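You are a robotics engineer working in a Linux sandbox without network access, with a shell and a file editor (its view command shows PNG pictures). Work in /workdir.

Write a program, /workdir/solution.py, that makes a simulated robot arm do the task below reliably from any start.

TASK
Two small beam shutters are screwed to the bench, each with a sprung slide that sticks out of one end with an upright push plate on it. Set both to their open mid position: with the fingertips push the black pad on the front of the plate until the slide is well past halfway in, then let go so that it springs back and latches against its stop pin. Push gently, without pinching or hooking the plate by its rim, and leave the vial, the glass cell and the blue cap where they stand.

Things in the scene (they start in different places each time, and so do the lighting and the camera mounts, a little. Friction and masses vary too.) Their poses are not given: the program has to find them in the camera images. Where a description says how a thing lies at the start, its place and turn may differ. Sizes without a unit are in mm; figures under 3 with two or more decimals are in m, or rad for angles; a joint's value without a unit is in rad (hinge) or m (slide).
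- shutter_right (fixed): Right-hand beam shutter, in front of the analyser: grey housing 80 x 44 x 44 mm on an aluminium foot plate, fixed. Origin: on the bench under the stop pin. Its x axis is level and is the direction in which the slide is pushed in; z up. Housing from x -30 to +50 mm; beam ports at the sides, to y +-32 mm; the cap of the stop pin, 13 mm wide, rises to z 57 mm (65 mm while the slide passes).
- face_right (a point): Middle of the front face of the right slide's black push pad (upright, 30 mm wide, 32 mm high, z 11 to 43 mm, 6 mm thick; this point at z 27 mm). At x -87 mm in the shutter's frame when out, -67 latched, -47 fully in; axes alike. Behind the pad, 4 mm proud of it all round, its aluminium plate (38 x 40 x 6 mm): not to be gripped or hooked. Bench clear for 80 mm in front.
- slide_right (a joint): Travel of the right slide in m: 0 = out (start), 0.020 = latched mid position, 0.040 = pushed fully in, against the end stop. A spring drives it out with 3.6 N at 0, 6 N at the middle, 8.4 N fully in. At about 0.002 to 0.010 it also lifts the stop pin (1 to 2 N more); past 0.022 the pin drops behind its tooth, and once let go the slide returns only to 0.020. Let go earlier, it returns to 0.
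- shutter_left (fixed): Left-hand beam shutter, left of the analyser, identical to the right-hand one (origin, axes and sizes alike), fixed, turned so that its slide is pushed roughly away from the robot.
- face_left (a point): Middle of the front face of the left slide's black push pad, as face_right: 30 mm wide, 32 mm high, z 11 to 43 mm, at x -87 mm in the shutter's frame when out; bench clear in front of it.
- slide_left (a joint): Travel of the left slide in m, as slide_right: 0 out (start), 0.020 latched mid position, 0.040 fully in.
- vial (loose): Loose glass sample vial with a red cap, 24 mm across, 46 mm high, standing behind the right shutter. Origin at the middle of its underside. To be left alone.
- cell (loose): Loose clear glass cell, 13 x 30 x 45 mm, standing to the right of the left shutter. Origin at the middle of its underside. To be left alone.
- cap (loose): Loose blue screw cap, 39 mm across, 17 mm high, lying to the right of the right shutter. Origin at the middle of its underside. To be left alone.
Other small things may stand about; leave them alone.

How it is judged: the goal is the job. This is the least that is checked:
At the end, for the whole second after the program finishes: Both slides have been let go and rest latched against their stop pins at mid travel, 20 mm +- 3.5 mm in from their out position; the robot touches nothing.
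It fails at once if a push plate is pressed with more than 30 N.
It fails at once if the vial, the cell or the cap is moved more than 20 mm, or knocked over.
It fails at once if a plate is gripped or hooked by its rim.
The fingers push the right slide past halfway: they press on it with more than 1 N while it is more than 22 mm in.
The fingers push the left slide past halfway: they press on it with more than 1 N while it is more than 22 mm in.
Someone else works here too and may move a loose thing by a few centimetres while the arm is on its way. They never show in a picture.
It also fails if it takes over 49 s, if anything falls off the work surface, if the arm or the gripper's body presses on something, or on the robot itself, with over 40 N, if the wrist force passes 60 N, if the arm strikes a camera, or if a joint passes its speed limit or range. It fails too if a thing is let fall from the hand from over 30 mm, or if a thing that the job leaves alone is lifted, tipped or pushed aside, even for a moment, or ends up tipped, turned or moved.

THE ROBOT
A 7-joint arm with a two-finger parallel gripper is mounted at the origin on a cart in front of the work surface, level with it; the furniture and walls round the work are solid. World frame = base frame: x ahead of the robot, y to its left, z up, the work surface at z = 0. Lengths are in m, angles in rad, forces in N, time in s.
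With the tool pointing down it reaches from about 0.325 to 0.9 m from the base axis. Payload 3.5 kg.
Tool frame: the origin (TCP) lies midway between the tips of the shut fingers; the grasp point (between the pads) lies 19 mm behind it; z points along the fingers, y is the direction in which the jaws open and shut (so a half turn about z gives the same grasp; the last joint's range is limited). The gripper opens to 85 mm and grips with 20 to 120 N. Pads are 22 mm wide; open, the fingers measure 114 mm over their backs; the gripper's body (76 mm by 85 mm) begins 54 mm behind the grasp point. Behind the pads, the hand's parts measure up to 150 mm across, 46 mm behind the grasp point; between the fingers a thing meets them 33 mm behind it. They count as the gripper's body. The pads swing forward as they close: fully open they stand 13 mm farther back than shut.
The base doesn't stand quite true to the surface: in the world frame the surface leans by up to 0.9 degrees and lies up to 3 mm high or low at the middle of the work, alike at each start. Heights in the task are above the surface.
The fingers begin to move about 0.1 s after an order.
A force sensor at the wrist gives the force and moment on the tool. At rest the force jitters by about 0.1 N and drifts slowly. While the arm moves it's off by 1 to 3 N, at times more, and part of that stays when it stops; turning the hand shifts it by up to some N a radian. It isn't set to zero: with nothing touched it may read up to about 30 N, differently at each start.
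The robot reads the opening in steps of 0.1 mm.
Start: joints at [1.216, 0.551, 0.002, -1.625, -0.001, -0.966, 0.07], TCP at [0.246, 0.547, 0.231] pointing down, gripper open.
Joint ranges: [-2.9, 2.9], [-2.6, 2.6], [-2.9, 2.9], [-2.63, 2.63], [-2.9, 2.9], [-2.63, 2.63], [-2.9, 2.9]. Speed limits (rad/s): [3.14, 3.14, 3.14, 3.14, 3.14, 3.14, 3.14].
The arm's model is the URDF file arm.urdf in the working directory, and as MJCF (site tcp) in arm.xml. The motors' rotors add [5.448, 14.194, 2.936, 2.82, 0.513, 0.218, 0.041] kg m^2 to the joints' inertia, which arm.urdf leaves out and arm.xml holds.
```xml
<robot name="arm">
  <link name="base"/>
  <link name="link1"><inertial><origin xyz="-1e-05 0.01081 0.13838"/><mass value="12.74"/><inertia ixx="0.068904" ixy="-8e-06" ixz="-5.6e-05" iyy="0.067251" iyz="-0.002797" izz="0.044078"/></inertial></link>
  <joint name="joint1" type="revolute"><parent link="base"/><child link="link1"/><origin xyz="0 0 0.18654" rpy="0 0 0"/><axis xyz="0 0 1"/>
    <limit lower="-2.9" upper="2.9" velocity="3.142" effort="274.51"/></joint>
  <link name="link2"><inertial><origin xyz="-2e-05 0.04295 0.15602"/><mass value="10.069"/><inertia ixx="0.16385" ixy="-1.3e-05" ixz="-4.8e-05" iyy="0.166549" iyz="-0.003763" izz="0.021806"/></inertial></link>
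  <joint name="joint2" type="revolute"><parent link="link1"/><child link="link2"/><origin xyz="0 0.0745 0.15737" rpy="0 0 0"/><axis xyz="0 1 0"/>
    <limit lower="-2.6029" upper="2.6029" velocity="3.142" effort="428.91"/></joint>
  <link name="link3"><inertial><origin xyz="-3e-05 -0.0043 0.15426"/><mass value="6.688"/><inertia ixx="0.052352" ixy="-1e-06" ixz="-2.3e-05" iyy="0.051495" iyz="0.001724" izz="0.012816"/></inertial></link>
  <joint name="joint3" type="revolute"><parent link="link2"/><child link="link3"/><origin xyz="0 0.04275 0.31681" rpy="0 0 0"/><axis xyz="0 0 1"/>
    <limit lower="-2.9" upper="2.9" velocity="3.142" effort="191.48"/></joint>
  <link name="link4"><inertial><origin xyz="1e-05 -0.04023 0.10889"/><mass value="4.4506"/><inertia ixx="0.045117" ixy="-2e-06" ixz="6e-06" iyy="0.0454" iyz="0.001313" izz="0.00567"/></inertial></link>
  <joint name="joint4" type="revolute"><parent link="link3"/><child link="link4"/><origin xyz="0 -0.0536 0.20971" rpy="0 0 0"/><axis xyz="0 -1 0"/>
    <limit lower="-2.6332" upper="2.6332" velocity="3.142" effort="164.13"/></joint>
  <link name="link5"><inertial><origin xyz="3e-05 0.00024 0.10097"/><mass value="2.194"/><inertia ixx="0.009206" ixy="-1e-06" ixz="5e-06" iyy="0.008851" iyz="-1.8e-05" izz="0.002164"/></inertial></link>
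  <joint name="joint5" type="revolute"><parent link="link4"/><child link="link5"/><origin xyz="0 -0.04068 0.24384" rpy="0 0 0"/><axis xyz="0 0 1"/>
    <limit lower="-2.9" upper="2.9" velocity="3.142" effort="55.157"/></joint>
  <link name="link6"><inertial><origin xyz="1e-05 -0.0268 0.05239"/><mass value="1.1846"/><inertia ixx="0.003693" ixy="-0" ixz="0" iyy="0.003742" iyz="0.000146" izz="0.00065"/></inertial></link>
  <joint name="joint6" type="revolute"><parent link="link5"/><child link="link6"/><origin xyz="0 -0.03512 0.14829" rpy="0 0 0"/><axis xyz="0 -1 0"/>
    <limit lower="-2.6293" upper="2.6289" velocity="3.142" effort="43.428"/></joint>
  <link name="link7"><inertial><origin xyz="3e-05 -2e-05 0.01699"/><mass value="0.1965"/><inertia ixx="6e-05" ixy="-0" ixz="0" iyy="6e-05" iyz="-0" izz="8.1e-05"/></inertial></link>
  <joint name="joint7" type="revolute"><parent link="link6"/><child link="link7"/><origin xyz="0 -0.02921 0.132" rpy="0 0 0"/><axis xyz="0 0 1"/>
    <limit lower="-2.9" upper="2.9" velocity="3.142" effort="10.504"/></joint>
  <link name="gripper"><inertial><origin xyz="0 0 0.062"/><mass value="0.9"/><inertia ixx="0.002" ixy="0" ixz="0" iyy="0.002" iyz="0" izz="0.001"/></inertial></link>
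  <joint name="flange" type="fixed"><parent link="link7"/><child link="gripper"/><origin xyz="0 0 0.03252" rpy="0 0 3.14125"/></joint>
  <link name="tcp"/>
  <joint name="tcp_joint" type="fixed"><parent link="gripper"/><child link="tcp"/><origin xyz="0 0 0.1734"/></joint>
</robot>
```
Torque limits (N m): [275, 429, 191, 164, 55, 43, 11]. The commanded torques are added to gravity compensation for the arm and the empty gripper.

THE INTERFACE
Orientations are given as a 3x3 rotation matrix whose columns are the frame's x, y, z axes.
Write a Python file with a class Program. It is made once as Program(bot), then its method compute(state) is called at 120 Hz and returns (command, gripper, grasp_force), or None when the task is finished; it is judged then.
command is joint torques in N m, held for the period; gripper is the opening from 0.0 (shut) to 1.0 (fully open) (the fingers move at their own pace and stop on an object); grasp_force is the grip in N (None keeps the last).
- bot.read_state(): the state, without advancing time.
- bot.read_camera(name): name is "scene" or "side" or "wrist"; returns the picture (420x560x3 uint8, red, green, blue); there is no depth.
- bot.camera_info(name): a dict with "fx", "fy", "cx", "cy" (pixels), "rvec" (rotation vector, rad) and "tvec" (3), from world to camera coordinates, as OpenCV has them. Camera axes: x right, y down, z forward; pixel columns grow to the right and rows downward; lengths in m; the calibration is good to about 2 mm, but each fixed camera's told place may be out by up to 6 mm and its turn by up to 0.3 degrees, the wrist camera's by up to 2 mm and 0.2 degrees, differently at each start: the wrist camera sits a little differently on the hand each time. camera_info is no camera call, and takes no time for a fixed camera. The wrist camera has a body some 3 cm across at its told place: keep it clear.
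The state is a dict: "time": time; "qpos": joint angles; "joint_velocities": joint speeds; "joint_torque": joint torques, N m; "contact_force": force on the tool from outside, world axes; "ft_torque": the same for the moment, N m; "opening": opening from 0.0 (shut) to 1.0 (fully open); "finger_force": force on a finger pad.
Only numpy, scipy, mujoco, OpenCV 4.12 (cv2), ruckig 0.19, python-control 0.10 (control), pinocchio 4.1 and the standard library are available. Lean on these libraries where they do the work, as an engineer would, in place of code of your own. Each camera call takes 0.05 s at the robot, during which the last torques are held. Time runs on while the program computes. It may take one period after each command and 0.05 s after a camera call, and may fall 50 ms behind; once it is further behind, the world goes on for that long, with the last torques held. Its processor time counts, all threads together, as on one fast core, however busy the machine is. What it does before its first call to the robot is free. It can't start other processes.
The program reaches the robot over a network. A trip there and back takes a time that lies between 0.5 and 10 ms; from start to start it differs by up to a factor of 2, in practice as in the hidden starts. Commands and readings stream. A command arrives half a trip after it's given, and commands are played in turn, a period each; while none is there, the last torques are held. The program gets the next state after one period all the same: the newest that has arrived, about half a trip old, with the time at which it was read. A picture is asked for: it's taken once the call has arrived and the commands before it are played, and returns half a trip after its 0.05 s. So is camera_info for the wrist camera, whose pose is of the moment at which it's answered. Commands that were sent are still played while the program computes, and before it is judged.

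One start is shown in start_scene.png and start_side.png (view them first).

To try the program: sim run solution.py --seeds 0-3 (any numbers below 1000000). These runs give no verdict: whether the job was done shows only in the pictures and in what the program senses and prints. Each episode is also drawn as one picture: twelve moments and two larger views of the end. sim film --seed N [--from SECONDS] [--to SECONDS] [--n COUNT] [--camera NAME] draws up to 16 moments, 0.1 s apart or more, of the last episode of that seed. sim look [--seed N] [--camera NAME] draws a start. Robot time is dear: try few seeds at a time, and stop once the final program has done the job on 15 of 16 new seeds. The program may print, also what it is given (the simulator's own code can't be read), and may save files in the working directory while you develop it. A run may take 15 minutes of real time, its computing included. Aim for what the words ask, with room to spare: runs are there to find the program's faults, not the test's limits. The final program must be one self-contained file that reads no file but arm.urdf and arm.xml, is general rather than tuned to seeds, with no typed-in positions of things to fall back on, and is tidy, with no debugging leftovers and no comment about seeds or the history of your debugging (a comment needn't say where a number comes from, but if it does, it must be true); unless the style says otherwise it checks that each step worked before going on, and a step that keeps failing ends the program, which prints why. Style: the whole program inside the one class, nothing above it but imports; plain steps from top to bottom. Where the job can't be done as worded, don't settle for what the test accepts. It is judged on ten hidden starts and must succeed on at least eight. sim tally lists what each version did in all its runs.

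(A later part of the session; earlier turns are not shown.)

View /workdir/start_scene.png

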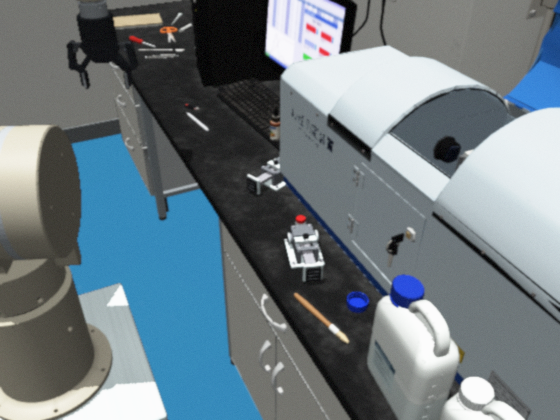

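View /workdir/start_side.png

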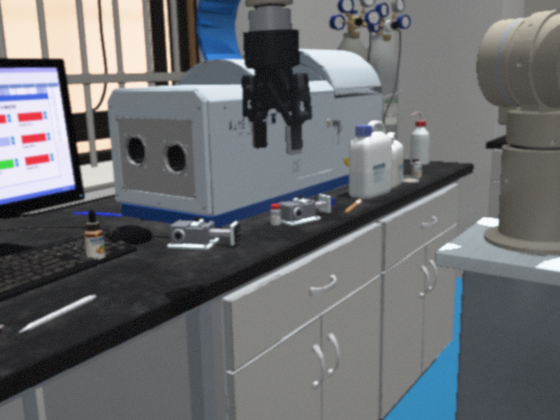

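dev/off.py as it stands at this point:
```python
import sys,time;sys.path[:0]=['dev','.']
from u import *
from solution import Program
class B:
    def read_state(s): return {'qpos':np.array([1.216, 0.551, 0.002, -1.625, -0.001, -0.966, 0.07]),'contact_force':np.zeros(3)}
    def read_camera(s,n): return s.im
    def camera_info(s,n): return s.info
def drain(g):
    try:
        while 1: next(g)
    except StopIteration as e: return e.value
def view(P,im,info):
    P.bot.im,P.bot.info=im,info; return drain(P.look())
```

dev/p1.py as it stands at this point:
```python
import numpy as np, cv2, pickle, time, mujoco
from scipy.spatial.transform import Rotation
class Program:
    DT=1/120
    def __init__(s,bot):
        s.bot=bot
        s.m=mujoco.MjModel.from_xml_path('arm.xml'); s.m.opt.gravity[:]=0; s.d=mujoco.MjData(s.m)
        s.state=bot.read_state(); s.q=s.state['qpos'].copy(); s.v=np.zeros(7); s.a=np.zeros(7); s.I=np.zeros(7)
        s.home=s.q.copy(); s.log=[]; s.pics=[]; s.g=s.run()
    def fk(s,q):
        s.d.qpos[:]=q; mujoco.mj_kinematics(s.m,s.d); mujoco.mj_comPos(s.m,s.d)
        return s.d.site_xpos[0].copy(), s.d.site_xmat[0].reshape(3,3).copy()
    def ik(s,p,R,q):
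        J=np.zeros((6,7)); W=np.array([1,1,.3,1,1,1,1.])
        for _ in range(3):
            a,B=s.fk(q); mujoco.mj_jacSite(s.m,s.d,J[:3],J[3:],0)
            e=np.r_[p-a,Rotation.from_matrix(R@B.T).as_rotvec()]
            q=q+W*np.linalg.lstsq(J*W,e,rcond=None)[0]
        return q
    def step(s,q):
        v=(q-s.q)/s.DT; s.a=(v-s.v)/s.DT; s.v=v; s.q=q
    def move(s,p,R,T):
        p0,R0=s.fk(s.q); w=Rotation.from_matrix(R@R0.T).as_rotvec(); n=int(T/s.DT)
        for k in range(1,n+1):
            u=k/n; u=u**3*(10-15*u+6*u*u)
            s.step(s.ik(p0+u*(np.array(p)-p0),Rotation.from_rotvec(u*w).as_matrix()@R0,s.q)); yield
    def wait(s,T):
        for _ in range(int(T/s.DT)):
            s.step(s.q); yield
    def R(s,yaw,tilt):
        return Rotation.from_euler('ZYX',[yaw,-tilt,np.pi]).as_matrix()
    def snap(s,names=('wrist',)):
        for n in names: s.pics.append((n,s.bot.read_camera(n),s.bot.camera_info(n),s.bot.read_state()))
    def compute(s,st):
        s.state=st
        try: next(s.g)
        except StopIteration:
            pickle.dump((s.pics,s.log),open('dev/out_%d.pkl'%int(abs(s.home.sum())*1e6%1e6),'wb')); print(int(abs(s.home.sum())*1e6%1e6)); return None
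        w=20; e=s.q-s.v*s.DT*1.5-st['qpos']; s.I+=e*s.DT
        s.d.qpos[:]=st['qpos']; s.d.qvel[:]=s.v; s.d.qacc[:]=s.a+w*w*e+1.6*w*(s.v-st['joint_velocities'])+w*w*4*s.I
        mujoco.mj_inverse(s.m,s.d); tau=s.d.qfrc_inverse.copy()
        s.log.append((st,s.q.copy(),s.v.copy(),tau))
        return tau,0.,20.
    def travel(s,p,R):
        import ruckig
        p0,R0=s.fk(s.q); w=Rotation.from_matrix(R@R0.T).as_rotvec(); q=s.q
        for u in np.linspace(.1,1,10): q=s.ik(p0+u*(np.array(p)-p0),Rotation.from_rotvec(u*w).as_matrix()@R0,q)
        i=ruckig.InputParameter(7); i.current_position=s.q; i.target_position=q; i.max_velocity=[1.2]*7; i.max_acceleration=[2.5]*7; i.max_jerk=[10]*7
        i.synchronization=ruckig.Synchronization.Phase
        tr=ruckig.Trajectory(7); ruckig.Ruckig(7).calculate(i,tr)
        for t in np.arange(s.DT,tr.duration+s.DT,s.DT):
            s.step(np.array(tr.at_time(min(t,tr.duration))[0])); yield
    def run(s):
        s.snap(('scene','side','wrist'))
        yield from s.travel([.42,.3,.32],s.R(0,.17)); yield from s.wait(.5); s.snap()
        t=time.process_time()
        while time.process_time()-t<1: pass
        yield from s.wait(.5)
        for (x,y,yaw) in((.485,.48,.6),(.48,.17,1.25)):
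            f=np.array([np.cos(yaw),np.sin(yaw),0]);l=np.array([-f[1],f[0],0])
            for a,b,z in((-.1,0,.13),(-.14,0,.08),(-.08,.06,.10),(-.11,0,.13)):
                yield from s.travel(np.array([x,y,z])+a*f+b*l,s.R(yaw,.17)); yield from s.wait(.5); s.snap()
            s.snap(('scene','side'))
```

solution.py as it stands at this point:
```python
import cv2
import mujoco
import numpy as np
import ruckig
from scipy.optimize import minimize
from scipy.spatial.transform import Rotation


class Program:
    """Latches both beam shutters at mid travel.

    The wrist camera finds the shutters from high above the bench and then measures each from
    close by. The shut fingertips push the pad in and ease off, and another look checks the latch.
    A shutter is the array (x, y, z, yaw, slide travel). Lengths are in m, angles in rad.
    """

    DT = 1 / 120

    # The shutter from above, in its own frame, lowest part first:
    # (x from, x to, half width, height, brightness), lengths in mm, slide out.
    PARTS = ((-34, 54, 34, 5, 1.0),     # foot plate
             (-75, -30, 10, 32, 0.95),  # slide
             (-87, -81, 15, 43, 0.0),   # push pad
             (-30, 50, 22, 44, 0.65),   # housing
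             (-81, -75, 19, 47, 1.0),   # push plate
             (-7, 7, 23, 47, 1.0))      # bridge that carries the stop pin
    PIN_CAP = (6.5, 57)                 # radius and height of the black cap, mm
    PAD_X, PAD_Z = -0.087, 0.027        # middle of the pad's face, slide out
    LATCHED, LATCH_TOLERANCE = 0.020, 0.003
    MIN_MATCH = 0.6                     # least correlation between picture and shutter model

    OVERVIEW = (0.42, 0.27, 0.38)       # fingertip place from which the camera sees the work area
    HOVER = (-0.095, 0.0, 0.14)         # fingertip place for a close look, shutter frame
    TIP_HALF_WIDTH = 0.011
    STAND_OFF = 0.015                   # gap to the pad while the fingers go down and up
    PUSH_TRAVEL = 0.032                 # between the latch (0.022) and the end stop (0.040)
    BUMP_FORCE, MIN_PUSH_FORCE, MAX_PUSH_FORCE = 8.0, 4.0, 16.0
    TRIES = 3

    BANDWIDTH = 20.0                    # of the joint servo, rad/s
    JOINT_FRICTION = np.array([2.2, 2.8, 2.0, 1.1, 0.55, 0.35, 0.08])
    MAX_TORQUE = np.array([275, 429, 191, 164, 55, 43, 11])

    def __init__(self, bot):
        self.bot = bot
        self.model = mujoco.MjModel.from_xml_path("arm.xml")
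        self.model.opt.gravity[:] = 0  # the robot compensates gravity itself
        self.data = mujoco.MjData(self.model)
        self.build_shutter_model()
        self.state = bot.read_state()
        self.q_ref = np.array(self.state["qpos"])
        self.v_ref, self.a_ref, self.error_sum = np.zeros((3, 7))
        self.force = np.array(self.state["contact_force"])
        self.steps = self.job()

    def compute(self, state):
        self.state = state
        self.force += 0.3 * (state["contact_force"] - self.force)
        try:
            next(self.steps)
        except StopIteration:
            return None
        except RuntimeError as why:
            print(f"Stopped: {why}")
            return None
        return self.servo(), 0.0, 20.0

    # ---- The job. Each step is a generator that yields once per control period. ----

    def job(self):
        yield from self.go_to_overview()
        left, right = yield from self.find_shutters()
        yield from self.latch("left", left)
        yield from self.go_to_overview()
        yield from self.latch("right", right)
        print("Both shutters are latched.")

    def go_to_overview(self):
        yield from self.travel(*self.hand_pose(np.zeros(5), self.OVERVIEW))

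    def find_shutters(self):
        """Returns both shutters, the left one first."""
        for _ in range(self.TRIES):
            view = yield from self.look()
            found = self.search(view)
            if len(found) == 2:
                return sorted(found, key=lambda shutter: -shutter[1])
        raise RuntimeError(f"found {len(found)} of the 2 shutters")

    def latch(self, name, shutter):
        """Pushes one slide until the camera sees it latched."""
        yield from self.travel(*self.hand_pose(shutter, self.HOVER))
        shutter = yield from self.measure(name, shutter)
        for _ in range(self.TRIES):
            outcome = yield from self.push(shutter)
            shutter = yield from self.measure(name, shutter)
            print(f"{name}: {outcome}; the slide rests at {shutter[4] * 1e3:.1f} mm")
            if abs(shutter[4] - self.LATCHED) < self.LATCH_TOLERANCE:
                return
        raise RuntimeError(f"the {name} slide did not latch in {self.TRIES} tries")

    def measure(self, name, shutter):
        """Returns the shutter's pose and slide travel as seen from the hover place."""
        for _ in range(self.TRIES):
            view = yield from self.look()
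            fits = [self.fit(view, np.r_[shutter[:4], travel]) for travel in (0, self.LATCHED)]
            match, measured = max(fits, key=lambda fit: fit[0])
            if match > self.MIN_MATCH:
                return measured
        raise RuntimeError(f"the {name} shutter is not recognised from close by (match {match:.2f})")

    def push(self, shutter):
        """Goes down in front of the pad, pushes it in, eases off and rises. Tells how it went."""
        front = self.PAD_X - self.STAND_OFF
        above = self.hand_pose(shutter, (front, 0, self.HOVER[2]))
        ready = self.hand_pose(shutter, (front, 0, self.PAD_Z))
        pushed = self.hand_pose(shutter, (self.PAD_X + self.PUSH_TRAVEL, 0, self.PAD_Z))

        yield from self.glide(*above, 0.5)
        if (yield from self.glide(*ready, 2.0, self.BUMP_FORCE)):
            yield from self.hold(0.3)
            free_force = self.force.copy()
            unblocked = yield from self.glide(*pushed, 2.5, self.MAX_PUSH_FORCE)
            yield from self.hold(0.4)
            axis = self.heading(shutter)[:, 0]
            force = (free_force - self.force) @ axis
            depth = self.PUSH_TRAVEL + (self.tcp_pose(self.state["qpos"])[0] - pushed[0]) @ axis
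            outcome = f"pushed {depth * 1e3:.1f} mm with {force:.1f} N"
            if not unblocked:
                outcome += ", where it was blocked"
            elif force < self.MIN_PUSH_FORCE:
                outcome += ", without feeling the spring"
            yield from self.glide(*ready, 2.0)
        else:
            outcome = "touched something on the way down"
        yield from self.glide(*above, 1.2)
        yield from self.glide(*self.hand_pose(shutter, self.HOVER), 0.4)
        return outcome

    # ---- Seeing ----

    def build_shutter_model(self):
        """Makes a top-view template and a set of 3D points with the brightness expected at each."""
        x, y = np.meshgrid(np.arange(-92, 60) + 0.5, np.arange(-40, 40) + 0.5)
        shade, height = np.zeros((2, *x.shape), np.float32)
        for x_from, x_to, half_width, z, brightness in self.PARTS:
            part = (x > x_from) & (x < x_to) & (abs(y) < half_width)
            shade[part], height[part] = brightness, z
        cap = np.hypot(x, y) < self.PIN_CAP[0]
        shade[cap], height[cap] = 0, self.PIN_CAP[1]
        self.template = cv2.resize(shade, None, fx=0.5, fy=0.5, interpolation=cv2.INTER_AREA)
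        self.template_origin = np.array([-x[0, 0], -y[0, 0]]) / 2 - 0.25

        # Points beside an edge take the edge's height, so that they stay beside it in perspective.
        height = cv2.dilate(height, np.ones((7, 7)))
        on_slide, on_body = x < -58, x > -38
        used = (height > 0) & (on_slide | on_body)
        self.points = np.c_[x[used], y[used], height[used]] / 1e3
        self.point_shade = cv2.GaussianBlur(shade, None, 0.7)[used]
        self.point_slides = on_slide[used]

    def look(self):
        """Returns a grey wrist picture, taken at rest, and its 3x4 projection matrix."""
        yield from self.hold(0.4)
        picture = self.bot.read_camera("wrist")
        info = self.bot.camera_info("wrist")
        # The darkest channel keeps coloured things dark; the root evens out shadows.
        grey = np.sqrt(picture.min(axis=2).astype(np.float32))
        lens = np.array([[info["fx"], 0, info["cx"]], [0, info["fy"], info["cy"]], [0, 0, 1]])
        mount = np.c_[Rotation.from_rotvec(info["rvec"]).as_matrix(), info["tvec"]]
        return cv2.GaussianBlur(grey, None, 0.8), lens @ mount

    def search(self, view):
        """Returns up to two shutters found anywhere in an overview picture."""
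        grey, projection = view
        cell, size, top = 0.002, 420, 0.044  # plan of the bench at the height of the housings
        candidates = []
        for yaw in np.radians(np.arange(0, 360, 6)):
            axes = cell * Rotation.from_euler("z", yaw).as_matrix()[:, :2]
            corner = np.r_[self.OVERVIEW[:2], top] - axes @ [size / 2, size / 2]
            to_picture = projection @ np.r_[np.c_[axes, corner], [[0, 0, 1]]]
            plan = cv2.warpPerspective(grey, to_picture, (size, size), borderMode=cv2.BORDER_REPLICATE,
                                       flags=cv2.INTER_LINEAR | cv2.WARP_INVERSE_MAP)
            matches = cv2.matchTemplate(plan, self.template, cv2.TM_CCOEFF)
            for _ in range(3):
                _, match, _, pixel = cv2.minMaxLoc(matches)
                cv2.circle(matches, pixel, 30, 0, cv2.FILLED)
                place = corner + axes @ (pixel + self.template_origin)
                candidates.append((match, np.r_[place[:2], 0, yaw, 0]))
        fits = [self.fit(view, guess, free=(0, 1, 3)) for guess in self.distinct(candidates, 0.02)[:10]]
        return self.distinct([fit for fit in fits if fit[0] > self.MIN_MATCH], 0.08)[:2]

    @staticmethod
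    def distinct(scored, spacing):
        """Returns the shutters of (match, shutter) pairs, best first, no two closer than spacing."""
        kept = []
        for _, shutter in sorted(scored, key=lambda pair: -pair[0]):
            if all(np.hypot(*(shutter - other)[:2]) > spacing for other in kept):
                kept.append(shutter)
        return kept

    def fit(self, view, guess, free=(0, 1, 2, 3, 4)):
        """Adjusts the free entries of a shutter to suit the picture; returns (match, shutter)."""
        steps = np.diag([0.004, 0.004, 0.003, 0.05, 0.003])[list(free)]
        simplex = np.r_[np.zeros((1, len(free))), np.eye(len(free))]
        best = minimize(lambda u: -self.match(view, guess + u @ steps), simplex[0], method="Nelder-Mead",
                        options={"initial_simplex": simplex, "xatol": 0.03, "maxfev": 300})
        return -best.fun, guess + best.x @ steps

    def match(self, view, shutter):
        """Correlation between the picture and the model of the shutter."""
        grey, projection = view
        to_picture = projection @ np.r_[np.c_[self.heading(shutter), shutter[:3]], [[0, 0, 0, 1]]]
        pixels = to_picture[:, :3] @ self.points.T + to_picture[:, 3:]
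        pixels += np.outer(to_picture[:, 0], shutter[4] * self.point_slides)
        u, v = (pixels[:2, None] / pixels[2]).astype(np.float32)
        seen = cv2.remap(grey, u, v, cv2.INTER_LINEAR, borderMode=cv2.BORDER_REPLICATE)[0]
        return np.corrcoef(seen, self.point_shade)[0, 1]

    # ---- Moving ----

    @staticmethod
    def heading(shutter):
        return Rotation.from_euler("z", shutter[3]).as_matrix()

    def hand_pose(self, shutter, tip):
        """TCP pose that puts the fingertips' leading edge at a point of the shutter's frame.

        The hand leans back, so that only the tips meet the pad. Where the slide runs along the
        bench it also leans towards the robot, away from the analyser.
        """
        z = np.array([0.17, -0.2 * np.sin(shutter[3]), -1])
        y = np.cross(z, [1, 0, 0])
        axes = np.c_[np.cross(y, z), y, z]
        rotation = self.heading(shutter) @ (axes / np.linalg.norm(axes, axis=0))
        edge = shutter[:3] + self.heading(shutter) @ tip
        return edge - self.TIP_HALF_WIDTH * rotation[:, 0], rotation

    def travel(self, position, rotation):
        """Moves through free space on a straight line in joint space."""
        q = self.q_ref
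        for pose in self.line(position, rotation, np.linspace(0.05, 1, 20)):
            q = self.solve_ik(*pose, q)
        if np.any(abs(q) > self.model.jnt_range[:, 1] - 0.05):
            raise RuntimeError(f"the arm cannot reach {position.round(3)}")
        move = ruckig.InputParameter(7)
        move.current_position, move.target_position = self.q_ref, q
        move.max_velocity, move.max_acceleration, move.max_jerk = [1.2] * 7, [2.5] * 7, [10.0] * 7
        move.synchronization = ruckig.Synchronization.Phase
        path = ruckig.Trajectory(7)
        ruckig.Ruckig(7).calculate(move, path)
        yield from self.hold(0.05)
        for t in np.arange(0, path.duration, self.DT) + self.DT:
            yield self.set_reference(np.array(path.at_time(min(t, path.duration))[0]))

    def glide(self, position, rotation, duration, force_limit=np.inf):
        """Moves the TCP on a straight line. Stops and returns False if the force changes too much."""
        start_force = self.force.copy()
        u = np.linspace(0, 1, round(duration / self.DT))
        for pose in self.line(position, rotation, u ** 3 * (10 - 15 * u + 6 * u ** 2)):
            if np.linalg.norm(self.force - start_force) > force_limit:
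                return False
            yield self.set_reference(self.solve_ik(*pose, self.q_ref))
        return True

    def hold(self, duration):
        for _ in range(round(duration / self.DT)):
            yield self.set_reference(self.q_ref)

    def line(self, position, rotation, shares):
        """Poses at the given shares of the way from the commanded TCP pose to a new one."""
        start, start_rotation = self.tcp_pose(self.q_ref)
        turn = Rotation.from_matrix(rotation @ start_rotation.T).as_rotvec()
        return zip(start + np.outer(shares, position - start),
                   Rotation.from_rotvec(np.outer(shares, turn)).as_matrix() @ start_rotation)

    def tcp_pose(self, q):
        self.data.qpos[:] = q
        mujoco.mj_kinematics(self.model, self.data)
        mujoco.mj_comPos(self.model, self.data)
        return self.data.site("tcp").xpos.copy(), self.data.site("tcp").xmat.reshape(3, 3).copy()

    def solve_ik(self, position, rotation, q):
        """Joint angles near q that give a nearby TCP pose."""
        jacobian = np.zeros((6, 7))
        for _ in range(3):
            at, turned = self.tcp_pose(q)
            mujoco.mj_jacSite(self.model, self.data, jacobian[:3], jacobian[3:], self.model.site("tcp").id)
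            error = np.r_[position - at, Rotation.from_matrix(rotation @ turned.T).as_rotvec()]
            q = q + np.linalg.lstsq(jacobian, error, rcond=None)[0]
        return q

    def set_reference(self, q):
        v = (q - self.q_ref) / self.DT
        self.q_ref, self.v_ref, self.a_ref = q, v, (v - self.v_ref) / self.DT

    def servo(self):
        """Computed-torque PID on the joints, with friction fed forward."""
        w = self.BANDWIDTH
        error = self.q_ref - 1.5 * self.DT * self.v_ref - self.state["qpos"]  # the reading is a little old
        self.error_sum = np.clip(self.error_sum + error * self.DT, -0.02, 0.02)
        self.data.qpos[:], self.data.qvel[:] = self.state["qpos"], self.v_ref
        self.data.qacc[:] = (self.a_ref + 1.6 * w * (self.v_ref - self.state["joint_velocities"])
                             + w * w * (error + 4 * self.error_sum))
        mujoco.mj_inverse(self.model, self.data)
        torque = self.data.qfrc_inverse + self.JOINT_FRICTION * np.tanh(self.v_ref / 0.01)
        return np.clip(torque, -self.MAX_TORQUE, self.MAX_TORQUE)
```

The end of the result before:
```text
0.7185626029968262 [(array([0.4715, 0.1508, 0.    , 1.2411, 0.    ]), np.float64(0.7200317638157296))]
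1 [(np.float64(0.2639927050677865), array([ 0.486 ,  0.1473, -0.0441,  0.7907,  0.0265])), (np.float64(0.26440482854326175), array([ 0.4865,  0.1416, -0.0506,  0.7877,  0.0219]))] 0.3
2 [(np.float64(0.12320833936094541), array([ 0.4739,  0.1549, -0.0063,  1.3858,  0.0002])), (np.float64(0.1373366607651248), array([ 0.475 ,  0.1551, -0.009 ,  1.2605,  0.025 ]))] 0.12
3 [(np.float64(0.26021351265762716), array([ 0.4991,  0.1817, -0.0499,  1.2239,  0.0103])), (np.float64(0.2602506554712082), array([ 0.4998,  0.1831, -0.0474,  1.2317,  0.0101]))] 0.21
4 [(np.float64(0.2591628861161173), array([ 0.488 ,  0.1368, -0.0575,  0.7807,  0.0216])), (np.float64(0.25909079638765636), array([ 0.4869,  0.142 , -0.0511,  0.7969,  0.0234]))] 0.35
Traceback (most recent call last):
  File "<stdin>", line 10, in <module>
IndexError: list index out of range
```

```bash
cd /workdir; python - <<'E'
import sys;sys.path.insert(0,'dev')
from off import *
P=Program(B())
pics,log=pickle.load(open('dev/out_746037.pkl','rb'))
w=[p for p in pics if p[0]=='wrist'][1:]
v=view(P,w[0][1],w[0][2])
of=P.fit
def fit(v,g,free=(0,1,2,3,4)):
    r=of(v,g,free);print(g,r);return r
P.fit=fit;P.search(v);P.fit=of
f=[np.array([.4952,.4459,0,.5265,0]),np.array([0.4715, 0.1508, 0.    , 1.2411, 0.    ])]
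print(P.fit(v,f[0]))
for k in range(1,9):
    v=view(P,w[k][1],w[k][2]);t=time.time()
    print(k,[P.fit(v,np.r_[f[k>4][:4],s]) for s in(0,.02)],round(time.time()-t,2))
E
python -c "
import cv2,numpy as np
cv2.imwrite('/tmp/a.png',cv2.resize(np.hstack([cv2.imread(f'/workdir/pics/look_{i}.png')[140:290,120:340] for i in (8,39,40)]),None,fx=3,fy=3,interpolation=cv2.INTER_CUBIC))"
```

View /tmp/a.png

```text
[0.4708 0.1578 0.     1.2566 0.    ] (np.float64(0.7199576445828783), array([0.4715, 0.1508, 0.    , 1.2393, 0.    ]))
[0.4935 0.4406 0.     0.5236 0.    ] (np.float64(0.5397534135621259), array([0.4935, 0.447 , 0.    , 0.5285, 0.    ]))
[0.477  0.1768 0.     4.3982 0.    ] (np.float64(0.4360600857801053), array([0.478 , 0.1705, 0.    , 4.3921, 0.    ]))
[0.5135 0.4422 0.     4.6077 0.    ] (np.float64(0.2500086487359696), array([0.5173, 0.4306, 0.    , 4.6478, 0.    ]))
[0.5019 0.4662 0.     5.236  0.    ] (np.float64(0.2809217846807037), array([0.4977, 0.4647, 0.    , 5.2183, 0.    ]))
[0.5073 0.4226 0.     2.3038 0.    ] (np.float64(0.14535732987775277), array([0.5097, 0.4219, 0.    , 2.3343, 0.    ]))
[0.4681 0.4093 0.     0.9425 0.    ] (np.float64(0.21095528457440593), array([0.4684, 0.4102, 0.    , 1.0122, 0.    ]))
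[0.45   0.1475 0.     1.6755 0.    ] (np.float64(0.7200317638157296), array([0.4715, 0.1508, 0.    , 1.2411, 0.    ]))
[0.4406 0.121  0.     0.8378 0.    ] (np.float64(0.1709917564038916), array([0.4522, 0.1369, 0.    , 0.6813, 0.    ]))
[0.605  0.293  0.     4.7124 0.    ] (np.float64(0.34765127156552955), array([0.6145, 0.2901, 0.    , 4.6907, 0.    ]))
(np.float64(0.5455320118256944), array([0.493 , 0.4462, 0.0015, 0.5285, 0.0012]))
1 [(np.float64(0.6894005457748539), array([ 0.4937,  0.4461, -0.    ,  0.5324,  0.0011])), (np.float64(0.5549237788656303), array([0.4937, 0.4461, 0.0004, 0.5315, 0.02  ]))] 0.09
2 [(np.float64(0.5201652046956468), array([0.493 , 0.4468, 0.0033, 0.5435, 0.0008])), (np.float64(0.3932515096536211), array([0.4927, 0.4467, 0.0041, 0.5512, 0.0176]))] 0.15
3 [(np.float64(0.4829151753517913), array([0.4934, 0.4475, 0.0029, 0.5308, 0.0015])), (np.float64(0.33915541049197995), array([0.4932, 0.4476, 0.0036, 0.527 , 0.0255]))] 0.18
4 [(np.float64(0.7221829266520454), array([0.4937, 0.4463, 0.0022, 0.53  , 0.0012])), (np.float64(0.5833398291673219), array([0.4936, 0.4463, 0.0026, 0.531 , 0.0193]))] 0.12
5 [(np.float64(0.7306520897928817), array([0.4725, 0.1457, 0.0017, 1.2351, 0.0016])), (np.float64(0.6073606303265959), array([0.4725, 0.1457, 0.0017, 1.2332, 0.0235]))] 0.11
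6 [(np.float64(0.7299846615619336), array([0.4722, 0.145 , 0.0012, 1.2397, 0.0014])), (np.float64(0.5967665631042461), array([0.4721, 0.1449, 0.0013, 1.239 , 0.0195]))] 0.16
7 [(np.float64(0.5032552259318902), array([0.4716, 0.1467, 0.0017, 1.2357, 0.0017])), (np.float64(0.3657988163673471), array([0.4717, 0.1467, 0.0011, 1.2334, 0.0254]))] 0.12
8 [(np.float64(0.7290216410689084), array([0.4722, 0.145 , 0.0033, 1.2348, 0.0021])), (np.float64(0.6099656918037638), array([0.4723, 0.1451, 0.0026, 1.2332, 0.023 ]))] 0.13
```

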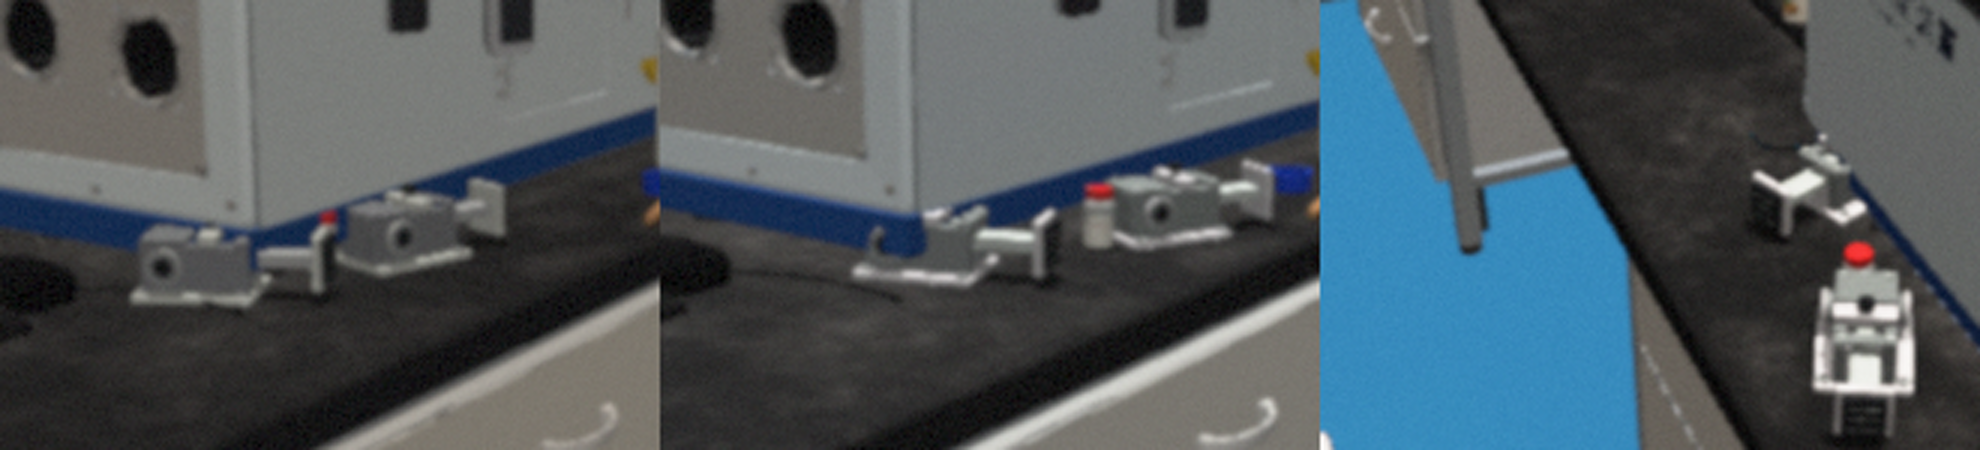

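```bash
cd /workdir; python - <<'E'
import re
s=open('solution.py').read()
a=s.index("    # The shutter from above");b=s.index("    PAD_X, PAD_Z")
s=s[:a]+'''    # Edges of the shutter's top faces in its own frame, in mm, slide out: (x, y) from, (x, y) to, z.
    # Seen from above, the brighter side is on the left. Each has a mirror image at -y.
    SLIDE_EDGES = ((-81, 0, -81, -18, 47), (-81, -19, -75, -19, 47), (-75, -19, -75, -11, 47),  # plate
                   (-72, -10, -56, -10, 32))                                                    # bar
    BODY_EDGES = ((-54, -10, -36, -10, 32),                                                     # bar
                  (-34, -22, -34, -34, 5), (-34, -34, 10, -34, 5),                              # foot
                  (-7, -10, -7, -22, 47), (7, -22, 7, -10, 47),                                 # bridge
                  (50, -22, 50, 0, 44))                                                         # far end
    PIN_CAP = (6.5, 57)                 # radius and height of the stop pin's black cap, mm
'''+s[b:]
s=s.replace("MIN_MATCH = 0.6                     # least correlation between picture and shutter model","MIN_MATCH = 0.35                    # least agreement between picture and shutter model, of 1")
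s=s.replace("OVERVIEW = (0.42, 0.27, 0.38) ","OVERVIEW = (0.42, 0.30, 0.37) ").replace("HOVER = (-0.095, 0.0, 0.14)  ","HOVER = (-0.107, 0.0, 0.10)  ")
a=s.index("    def build_shutter_model");b=s.index("    @staticmethod\n    def distinct")
s=s[:a]+'''    def build_shutter_model(self):
        """Samples the model's edges: points, normals towards the bright side, and which ones slide."""
        samples = []
        for edge in self.SLIDE_EDGES + self.BODY_EDGES:
            start, along = np.array(edge[:2]), np.subtract(edge[2:4], edge[:2])
            length, slides = np.hypot(*along), edge in self.SLIDE_EDGES
            count = round(length / (2 if slides else 4))
            for share in (np.arange(count) + 0.5) / count:
                samples.append([*(start + share * along), edge[4], -along[1] / length, along[0] / length, 0, slides])
        radius, z = self.PIN_CAP
        for angle in np.linspace(0.3, np.pi - 0.3, 5):
            outward = np.array([np.cos(angle), np.sin(angle)])
            samples.append([*(radius * outward), z, *outward, 0, False])
        samples = np.r_[samples, np.array(samples) * [1, -1, 1, 1, -1, 1, 1]]
        self.points, self.normals, self.slides = samples[:, :3] / 1e3, samples[:, 3:6], samples[:, 6]

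    def look(self):
        """Takes a wrist picture at rest; returns its edge directions and its 3x4 projection matrix."""
        yield from self.hold(0.4)
        picture = self.bot.read_camera("wrist")
        info = self.bot.camera_info("wrist")
        # The darkest channel keeps coloured things dark; the root evens out shadows.
        grey = cv2.GaussianBlur(np.sqrt(picture.min(axis=2).astype(np.float32)), None, 1.0)
        slope = np.dstack(np.gradient(grey)[::-1])
        edges = slope / (np.linalg.norm(slope, axis=2, keepdims=True) + 0.3)
        lens = np.array([[info["fx"], 0, info["cx"]], [0, info["fy"], info["cy"]], [0, 0, 1]])
        mount = np.c_[Rotation.from_rotvec(info["rvec"]).as_matrix(), info["tvec"]]
        return edges, lens @ mount

    @staticmethod
    def project(view, points):
        pixels = points @ view[1][:, :3].T + view[1][:, 3]
        return (pixels[..., :2] / pixels[..., 2:]).astype(np.float32)

    def project_model(self, view, shutter):
        """Pixels of the model's points, and the directions of its normals in the picture."""
        heading = self.heading(shutter)
        points = shutter[:3] + (self.points + np.outer(self.slides, [shutter[4], 0, 0])) @ heading.T
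        pixels = self.project(view, points)
        normals = self.project(view, points + 0.002 * self.normals @ heading.T) - pixels
        return pixels, normals / np.linalg.norm(normals, axis=1, keepdims=True)

    def match(self, view, shutter):
        """How well the model's edges agree with the picture's. Hidden parts merely add nothing."""
        pixels, normals = self.project_model(view, shutter)
        seen = cv2.remap(view[0], pixels[None], None, cv2.INTER_LINEAR)[0]
        return float(np.sum(seen * normals)) / len(normals)

    def search(self, view):
        """Tries every place and turn in an overview picture; returns up to two shutters."""
        cell, border = 0.002, 45
        x, y = np.meshgrid(self.OVERVIEW[0] + cell * np.arange(-60, 170),
                           self.OVERVIEW[1] + cell * np.arange(-210, 210), indexing="ij")
        plans = {z: cv2.remap(view[0], self.project(view, np.dstack([x, y, np.full_like(x, z)])),
                              None, cv2.INTER_LINEAR).transpose(2, 0, 1).copy() for z in set(self.points[:, 2])}
        x, y = x[border:-border, border:-border], y[border:-border, border:-border]
        candidates = []
        for yaw in np.radians(np.arange(0, 360, 4)):
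            turned = np.r_[self.OVERVIEW[:2], 0, yaw, 0]
            offsets = np.rint(self.points @ self.heading(turned).T / cell).astype(int) + border
            votes = np.zeros(x.shape, np.float32)
            for (i, j, _), z, normal in zip(offsets, self.points[:, 2], self.project_model(view, turned)[1]):
                across, down = plans[z][:, i:i + x.shape[0], j:j + x.shape[1]]
                votes += normal[0] * across + normal[1] * down
            for _ in range(2):
                _, vote, _, (j, i) = cv2.minMaxLoc(votes)
                cv2.circle(votes, (j, i), 30, 0, cv2.FILLED)
                candidates.append((vote, np.array([x[i, j], y[i, j], 0, yaw, 0])))
        fits = [self.fit(view, guess, free=(0, 1, 3)) for guess in self.distinct(candidates, 0.01)[:10]]
        return self.distinct([fit for fit in fits if fit[0] > self.MIN_MATCH], 0.08)[:2]

'''+s[b:]
a=s.index("    def match(self, view, shutter):\n        \"\"\"Correlation");b=s.index("    # ---- Moving")
s=s[:a]+s[b:]
s=s.replace("steps = np.diag([0.004, 0.004, 0.003, 0.05, 0.003])","steps = np.diag([0.002, 0.002, 0.002, 0.03, 0.002])")
a=s.index("        The hand leans back, so");b=s.index("        y = np.cross(z, [1")
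s=s[:a]+'''        The hand leans back from the pad, so that only the tips meet it. The farther back on the
        bench the pad stands, the more the hand leans towards the robot, clear of the analyser.
        """
        pad = shutter[:3] + self.heading(shutter) @ [self.PAD_X, 0, self.PAD_Z]
        lean = np.clip((pad[0] - 0.40) / 0.25, 0, 0.55)
        z = np.array([max(lean * np.cos(shutter[3]), 0.17), -lean * np.sin(shutter[3]), -1])
'''+s[b:]
a=s.index('        """Joint angles near q');b=s.index("    def set_reference")
s=s[:a]+'''        """Joint angles near q for a nearby TCP pose.

        The spare freedom keeps joint 3 and above all joint 5 near zero, off the wrist singularity.
        """
        jacobian = np.zeros((6, 7))
        posture = 1e-3 * np.diag([0, 0, 0.4, 0, 1, 0, 0])
        for _ in range(4):
            at, turned = self.tcp_pose(q)
            mujoco.mj_jacSite(self.model, self.data, jacobian[:3], jacobian[3:], self.model.site("tcp").id)
            error = np.r_[position - at, Rotation.from_matrix(rotation @ turned.T).as_rotvec()]
            q = q + np.linalg.lstsq(np.r_[jacobian, posture], np.r_[error, -posture @ q], rcond=None)[0]
        return q

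'''+s[b:]
open('solution.py','w').write(s)
E
python - <<'E'
import sys;sys.path.insert(0,'dev')
from off import *
P=Program(B());print(len(P.points),P.slides.sum())
pics,log=pickle.load(open('dev/out_746037.pkl','rb'))
w=[p for p in pics if p[0]=='wrist'][1:]
v=view(P,w[0][1],w[0][2])
of=P.fit
def fit(v,g,free=(0,1,2,3,4)):
    r=of(v,g,free);print(g,r);return r
P.fit=fit;t=time.time();f=P.search(v);P.fit=of;print(time.time()-t)
f=sorted(f,key=lambda s:-s[1])
for k in range(1,9):
    v=view(P,w[k][1],w[k][2]);t=time.time()
    print(k,[P.fit(v,np.r_[f[k>4][:4],s]) for s in(0,.02)],round(time.time()-t,2))
E
cat > dev/clear.py <<'E'
import sys;sys.path.insert(0,'dev')
from off import *
import itertools
box=lambda X,Y,Z:[(x,y,z,0) for x in(-X,0,X) for y in(-Y,0,Y) for z in Z]
hand=np.array(box(.011,.008,(0,-.038))+box(.02,.04,(-.045,))+box(.02,.067,(-.075,-.1))+box(.038,.043,(-.073,-.12,-.165))+[(.067,-.004,-.142,.022)]+[(0,0,-z,.048) for z in(.18,.22,.26,.3)])
def dbox(p,lo,hi): return np.linalg.norm(np.maximum(np.maximum(lo-p,p-hi),0),axis=1)
OB={'analyser':([.573,-1,0],[1,.315,.285]),'dome':([.6,-1,0],[1,.1,.36]),'key':([.535,-.18,.14],[.58,-.12,.2]),'can':([.44,-.4,0],[.56,-.195,.21]),'base':([-.12,-.12,0],[.12,.12,.45])}
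def clear(P,q):
    p,R=P.tcp_pose(q);X=np.r_[np.c_[p+hand[:,:3]@R.T,hand[:,3]],np.c_[P.data.xpos[5:8],[.07,.065,.06]]]
    return [ (dbox(X[:,:3],*map(np.array,o))-X[:,3]).min() for o in OB.values()]
def run(sh):
    P=Program(B());P.state['qpos']=P.q_ref;c=[];V=[];Q=[];A=[]
    def g():
        yield from P.go_to_overview();yield from P.travel(*P.hand_pose(sh,P.HOVER));yield from P.push(sh);yield from P.go_to_overview()
    for i,_ in enumerate(g()):
        V.append(abs(P.v_ref).max());Q.append(P.q_ref);A.append(abs(P.a_ref).max())
        if i%10==0:c.append(clear(P,P.q_ref))
    Q=np.array(Q);return (np.min(c,0)*1e3).round(),round(max(V),2),round(max(A),1),abs(Q).max(0).round(2),round(len(Q)/120,1)
if __name__=='__main__':
  print(list(OB))
  for px,py,yaw in [(.40,.42,.5),(.40,.45,0),(.41,.3,.8),(.42,.3,-.1),(.47,.3,0),(.47,.3,.8),(.5,.235,.5),(.53,.26,.1),(.53,.26,.8),(.54,.25,.5),(.41,.05,1.),(.41,.0,1.2),(.43,.15,1.6),(.43,-.03,1.55),(.47,-.03,1.0),(.48,-.03,1.55),(.52,.05,1.25),(.52,-.02,1.5),(.53,.12,1.6)]:
    sh=np.array([px+.087*np.cos(yaw),py+.087*np.sin(yaw),0,yaw,0])
    try: print((px,py,yaw),*run(sh))
    except RuntimeError as e: print((px,py,yaw),e)
E
python dev/clear.py
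```

```text
118 48.0
[0.494  0.448  0.     0.5585 0.    ] (np.float64(0.8017649246474444), array([0.4942, 0.4475, 0.    , 0.5277, 0.    ]))
[0.47   0.15   0.     1.2566 0.    ] (np.float64(0.7830453646385064), array([0.4713, 0.1505, 0.    , 1.2405, 0.    ]))
[0.464  0.132  0.     4.3284 0.    ] (np.float64(0.429180080607786), array([0.4642, 0.1324, 0.    , 4.342 , 0.    ]))
[0.466  0.432  0.     3.6303 0.    ] (np.float64(0.409622418678413), array([0.4665, 0.4314, 0.    , 3.6779, 0.    ]))
[0.396  0.388  0.     3.7001 0.    ] (np.float64(0.3302753901077529), array([0.3975, 0.3858, 0.    , 3.7443, 0.    ]))
[0.522  0.396  0.     5.3058 0.    ] (np.float64(0.2768948765124305), array([0.5207, 0.3951, 0.    , 5.3262, 0.    ]))
[0.438  0.054  0.     4.3982 0.    ] (np.float64(0.296730170815678), array([0.4379, 0.0543, 0.    , 4.3745, 0.    ]))
[0.51   0.446  0.     2.0944 0.    ] (np.float64(0.2907027874962758), array([0.5092, 0.4443, 0.    , 2.1174, 0.    ]))
[0.508 0.388 0.    5.236 0.   ] (np.float64(0.28823833142296745), array([0.5082, 0.3894, 0.    , 5.2447, 0.    ]))
[0.42   0.168  0.     2.8623 0.    ] (np.float64(0.26786170571537343), array([0.4195, 0.1678, 0.    , 2.8472, 0.    ]))
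1.339930534362793
1 [(np.float64(0.8323950040138374), array([0.4943, 0.4461, 0.0012, 0.5277, 0.0008])), (np.float64(0.6215134960109905), array([ 0.4948,  0.4461, -0.0004,  0.5236,  0.0143]))] 0.08
2 [(np.float64(0.6243495617882681), array([0.4944, 0.446 , 0.0013, 0.5262, 0.0003])), (np.float64(0.39035687204134667), array([0.4948, 0.4461, 0.0002, 0.5274, 0.0209]))] 0.06
3 [(np.float64(0.7306997008242849), array([0.4943, 0.4464, 0.0006, 0.5278, 0.001 ])), (np.float64(0.5149551650225106), array([0.4945, 0.4462, 0.0001, 0.5261, 0.0211]))] 0.05
4 [(np.float64(0.7518110760187698), array([0.4943, 0.4461, 0.0011, 0.5265, 0.0007])), (np.float64(0.5203153965836864), array([0.4946, 0.4461, 0.0001, 0.5254, 0.0216]))] 0.06
5 [(np.float64(0.8243822000794492), array([ 0.4725,  0.146 , -0.0019,  1.2423,  0.0007])), (np.float64(0.6071077767065016), array([ 0.4727,  0.1461, -0.0029,  1.2383,  0.0218]))] 0.09
6 [(np.float64(0.7121000128277277), array([ 0.4726,  0.1458, -0.001 ,  1.2388,  0.0005])), (np.float64(0.3544877908997617), array([ 0.4744,  0.1509, -0.0008,  1.237 ,  0.0176]))] 0.07
7 [(np.float64(0.7191224825584283), array([0.4712, 0.1462, 0.0015, 1.2401, 0.0022])), (np.float64(0.5184608394816771), array([ 0.472 ,  0.146 , -0.    ,  1.2284,  0.0203]))] 0.08
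8 [(np.float64(0.8209381103515625), array([ 0.4726,  0.146 , -0.0021,  1.2374,  0.0005])), (np.float64(0.6193986019845736), array([ 0.4726,  0.1461, -0.0022,  1.2357,  0.0144]))] 0.09
['analyser', 'dome', 'key', 'can', 'base']
(0.4, 0.42, 0.5) [131. 240. 444. 489. 214.] 1.08 2.5 [1.22 0.82 0.19 2.   0.08 1.01 0.81] 13.4
(0.4, 0.45, 0) [152. 242. 446. 489. 252.] 1.08 2.5 [1.22 0.88 0.2  1.85 0.08 1.01 1.05] 13.2
(0.41, 0.3, 0.8) [ 97. 210. 350. 402. 157.] 1.2 2.5 [1.22 0.75 0.19 2.22 0.08 1.01 0.81] 13.8
(0.42, 0.3, -0.1) [ 68. 205. 364. 425. 180.] 1.08 2.5 [1.22 0.8  0.21 2.11 0.08 1.01 0.94] 13.5
(0.47, 0.3, 0) [ 33. 172. 357. 428. 185.] 1.14 2.5 [1.22 0.86 0.3  2.07 0.08 1.01 0.82] 13.7
(0.47, 0.3, 0.8) [ 48. 180. 345. 412. 178.] 1.19 2.5 [1.22 0.87 0.29 2.09 0.08 1.01 0.81] 13.7
(0.5, 0.235, 0.5) [ 30. 115. 282. 347. 151.] 1.2 2.5 [1.22 0.9  0.36 2.18 0.08 1.01 0.81] 14.0
(0.53, 0.26, 0.1) [  6. 114. 315. 383. 167.] 1.2 2.5 [1.22 0.98 0.46 2.12 0.08 1.01 0.81] 14.1
(0.53, 0.26, 0.8) [  5. 120. 300. 373. 163.] 1.2 2.5 [1.22 0.99 0.44 2.13 0.08 1.01 0.81] 14.2
(0.54, 0.25, 0.5) [  0. 110. 290. 362. 161.] 1.2 2.5 [1.22 1.   0.46 2.13 0.08 1.01 0.81] 14.2
(0.41, 0.05, 1.0) [ 80. 110. 133. 150. 158.] 1.2 2.5 [1.22 0.66 0.26 2.45 0.08 1.01 0.92] 15.2
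(0.41, 0.0, 1.2) [ 65.  92.  94.  94. 171.] 1.2 2.5 [1.22 0.64 0.34 2.41 0.08 1.01 1.29] 15.8
(0.43, 0.15, 1.6) [ 63. 103. 186. 227. 169.] 1.2 2.5 [1.22 0.67 0.28 2.35 0.08 1.01 1.34] 15.9
(0.43, -0.03, 1.55) [ 38.  65.  54.  52. 184.] 1.2 2.5 [1.22 0.64 0.39 2.37 0.08 1.01 1.74] 16.5
(0.47, -0.03, 1.0) [ 41.  68.  55.  82. 165.] 1.2 2.5 [1.22 0.72 0.19 2.39 0.08 1.01 1.07] 15.4
(0.48, -0.03, 1.55) [ 15.  42.  30.  50. 175.] 1.2 2.5 [1.22 0.68 0.44 2.4  0.08 1.01 1.74] 16.5
(0.52, 0.05, 1.25) [ 16.  43.  95. 158. 156.] 1.2 2.5 [1.22 0.83 0.19 2.36 0.08 1.01 1.13] 15.5
(0.52, -0.02, 1.5) [  0.  24.  22.  65. 171.] 1.2 2.5 [1.22 0.73 0.35 2.41 0.08 1.01 1.66] 16.4
(0.53, 0.12, 1.6) [  5.  36. 145. 196. 165.] 1.2 2.5 [1.22 0.79 0.19 2.37 0.08 1.01 1.43] 16.0
```

```bash
cd /workdir; python - <<'E'
import sys;sys.path.insert(0,'dev')
from clear import *
for px,py,yaw in [(.53,.26,.1),(.53,.26,.8),(.54,.25,.5),(.43,-.03,1.55),(.48,-.03,1.55),(.52,.05,1.25),(.52,-.02,1.5),(.53,.12,1.6)]:
    sh=np.array([px+.087*np.cos(yaw),py+.087*np.sin(yaw),0,yaw,0])
    P=Program(B());P.state['qpos']=P.q_ref;print(px,py,yaw,end=' ')
    for n,g in(('ov',P.go_to_overview()),('trav',P.travel(*P.hand_pose(sh,P.HOVER))),('push',P.push(sh))):
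        best=(9,)
        for i,_ in enumerate(g):
            p,R=P.tcp_pose(P.q_ref);X=np.r_[np.c_[p+hand[:,:3]@R.T,hand[:,3]],np.c_[P.data.xpos[5:8],[.07,.065,.06]]]
            d=dbox(X[:,:3],*map(np.array,OB['analyser']))-X[:,3];k=d.argmin()
            best=min(best,(round(float(d[k]),3),i,str(hand[k]) if k<len(hand) else k-len(hand)))
        if n!='ov':print(n,best,end=' ')
    print()
E
cat > dev/wrap.txt <<'E'

import pickle
_P=Program
class Program(_P):
    def __init__(s,bot):
        s.pics=[];s.log=[];s.notes=[]
        class Bot:
            def read_state(_): return bot.read_state()
            def read_camera(_,n): s.im=bot.read_camera(n); return s.im
            def camera_info(_,n): i=bot.camera_info(n); s.pics.append((n,s.im,i,s.state)); return i
        super().__init__(Bot()); s.tag=int(abs(s.q_ref.sum())*1e6%1e6)
    def search(s,v):
        f=super().search(v); print('found',[(x.round(4).tolist(),round(s.match(v,x),2)) for x in f]); return f
    def measure(s,n,x):
        m=yield from super().measure(n,x); print('t=%.1f'%s.state['time'],n,m.round(4).tolist()); s.notes.append((len(s.pics)-1,m)); return m
    def compute(s,st):
        r=super().compute(st)
        s.log.append((st,s.q_ref.copy(),s.v_ref.copy(),None if r is None else r[0]))
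        if r is None: pickle.dump((s.pics,s.log,s.notes),open('dev/out_%d.pkl'%s.tag,'wb')); print('tag',s.tag)
        return r
E
sed -i 's/np.arange(0, 360, 4)):/np.arange(-60, 150, 4)):  # no slide is pushed towards the robot/' solution.py
(cat solution.py dev/wrap.txt; cat <<'E'
    def job(s):
        yield from s.go_to_overview()
        yield from s.find_shutters()
E
) > dev/p2.py; sim run dev/p2.py --seeds 1; sim run dev/p2.py --seeds 16
```

```text
0.53 0.26 0.1 trav (0.055, 136, '[ 0.067 -0.004 -0.142  0.022]') push (0.006, 597, '[ 0.067 -0.004 -0.142  0.022]') 
0.53 0.26 0.8 trav (0.041, 186, '[ 0.02   0.067 -0.075  0.   ]') push (0.005, 600, '[ 0.02   0.067 -0.075  0.   ]') 
0.54 0.25 0.5 trav (0.046, 175, '[ 0.038  0.043 -0.073  0.   ]') push (0.0, 604, '[ 0.038  0.043 -0.073  0.   ]') 
0.43 -0.03 1.55 trav (0.038, 189, '[ 0.02   0.067 -0.075  0.   ]') push (0.085, 465, '[ 0.02   0.067 -0.075  0.   ]') 
0.48 -0.03 1.55 trav (0.015, 200, '[ 0.02   0.067 -0.075  0.   ]') push (0.05, 586, '[-0.02   0.067 -0.075  0.   ]') 
0.52 0.05 1.25 trav (0.016, 188, '[ 0.02   0.067 -0.075  0.   ]') push (0.016, 574, '[ 0.02   0.067 -0.075  0.   ]') 
0.52 -0.02 1.5 trav (0.0, 190, '[ 0.02   0.067 -0.075  0.   ]') push (0.023, 561, '[ 0.02   0.067 -0.075  0.   ]') 
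0.53 0.12 1.6 trav (0.005, 210, '[ 0.02   0.067 -0.075  0.   ]') push (0.014, 0, '[-0.02   0.067 -0.075  0.   ]') 
seed 1: ran (3.37 s, 0.18 s of it while the program computed)
  peaks (forces smoothed over 0.04 s; joint_speed as a share of its limit): {'wrist_N': 1.27, 'joint_speed': 0.34}
  printed:
    found [([0.5504, 0.1589, 0.0, 1.2847, 0.0], 0.71), ([0.6121, 0.3146, 0.0, 0.4788, 0.0], 0.55)]
    tag 746030
seed 1 drawn, picture: /workdir/pics/film_4_1.png
1 run
seed 16: ran (3.39 s, 0.21 s of it while the program computed)
  peaks (forces smoothed over 0.04 s; joint_speed as a share of its limit): {'wrist_N': 1.26, 'joint_speed': 0.34}
  printed:
    found [([0.5064, 0.0788, 0.0, 1.1029, 0.0], 0.74), ([0.5825, 0.273, 0.0, 0.3505, 0.0], 0.54)]
    tag 745984
seed 16 drawn, picture: /workdir/pics/film_5_16.png
1 run
```

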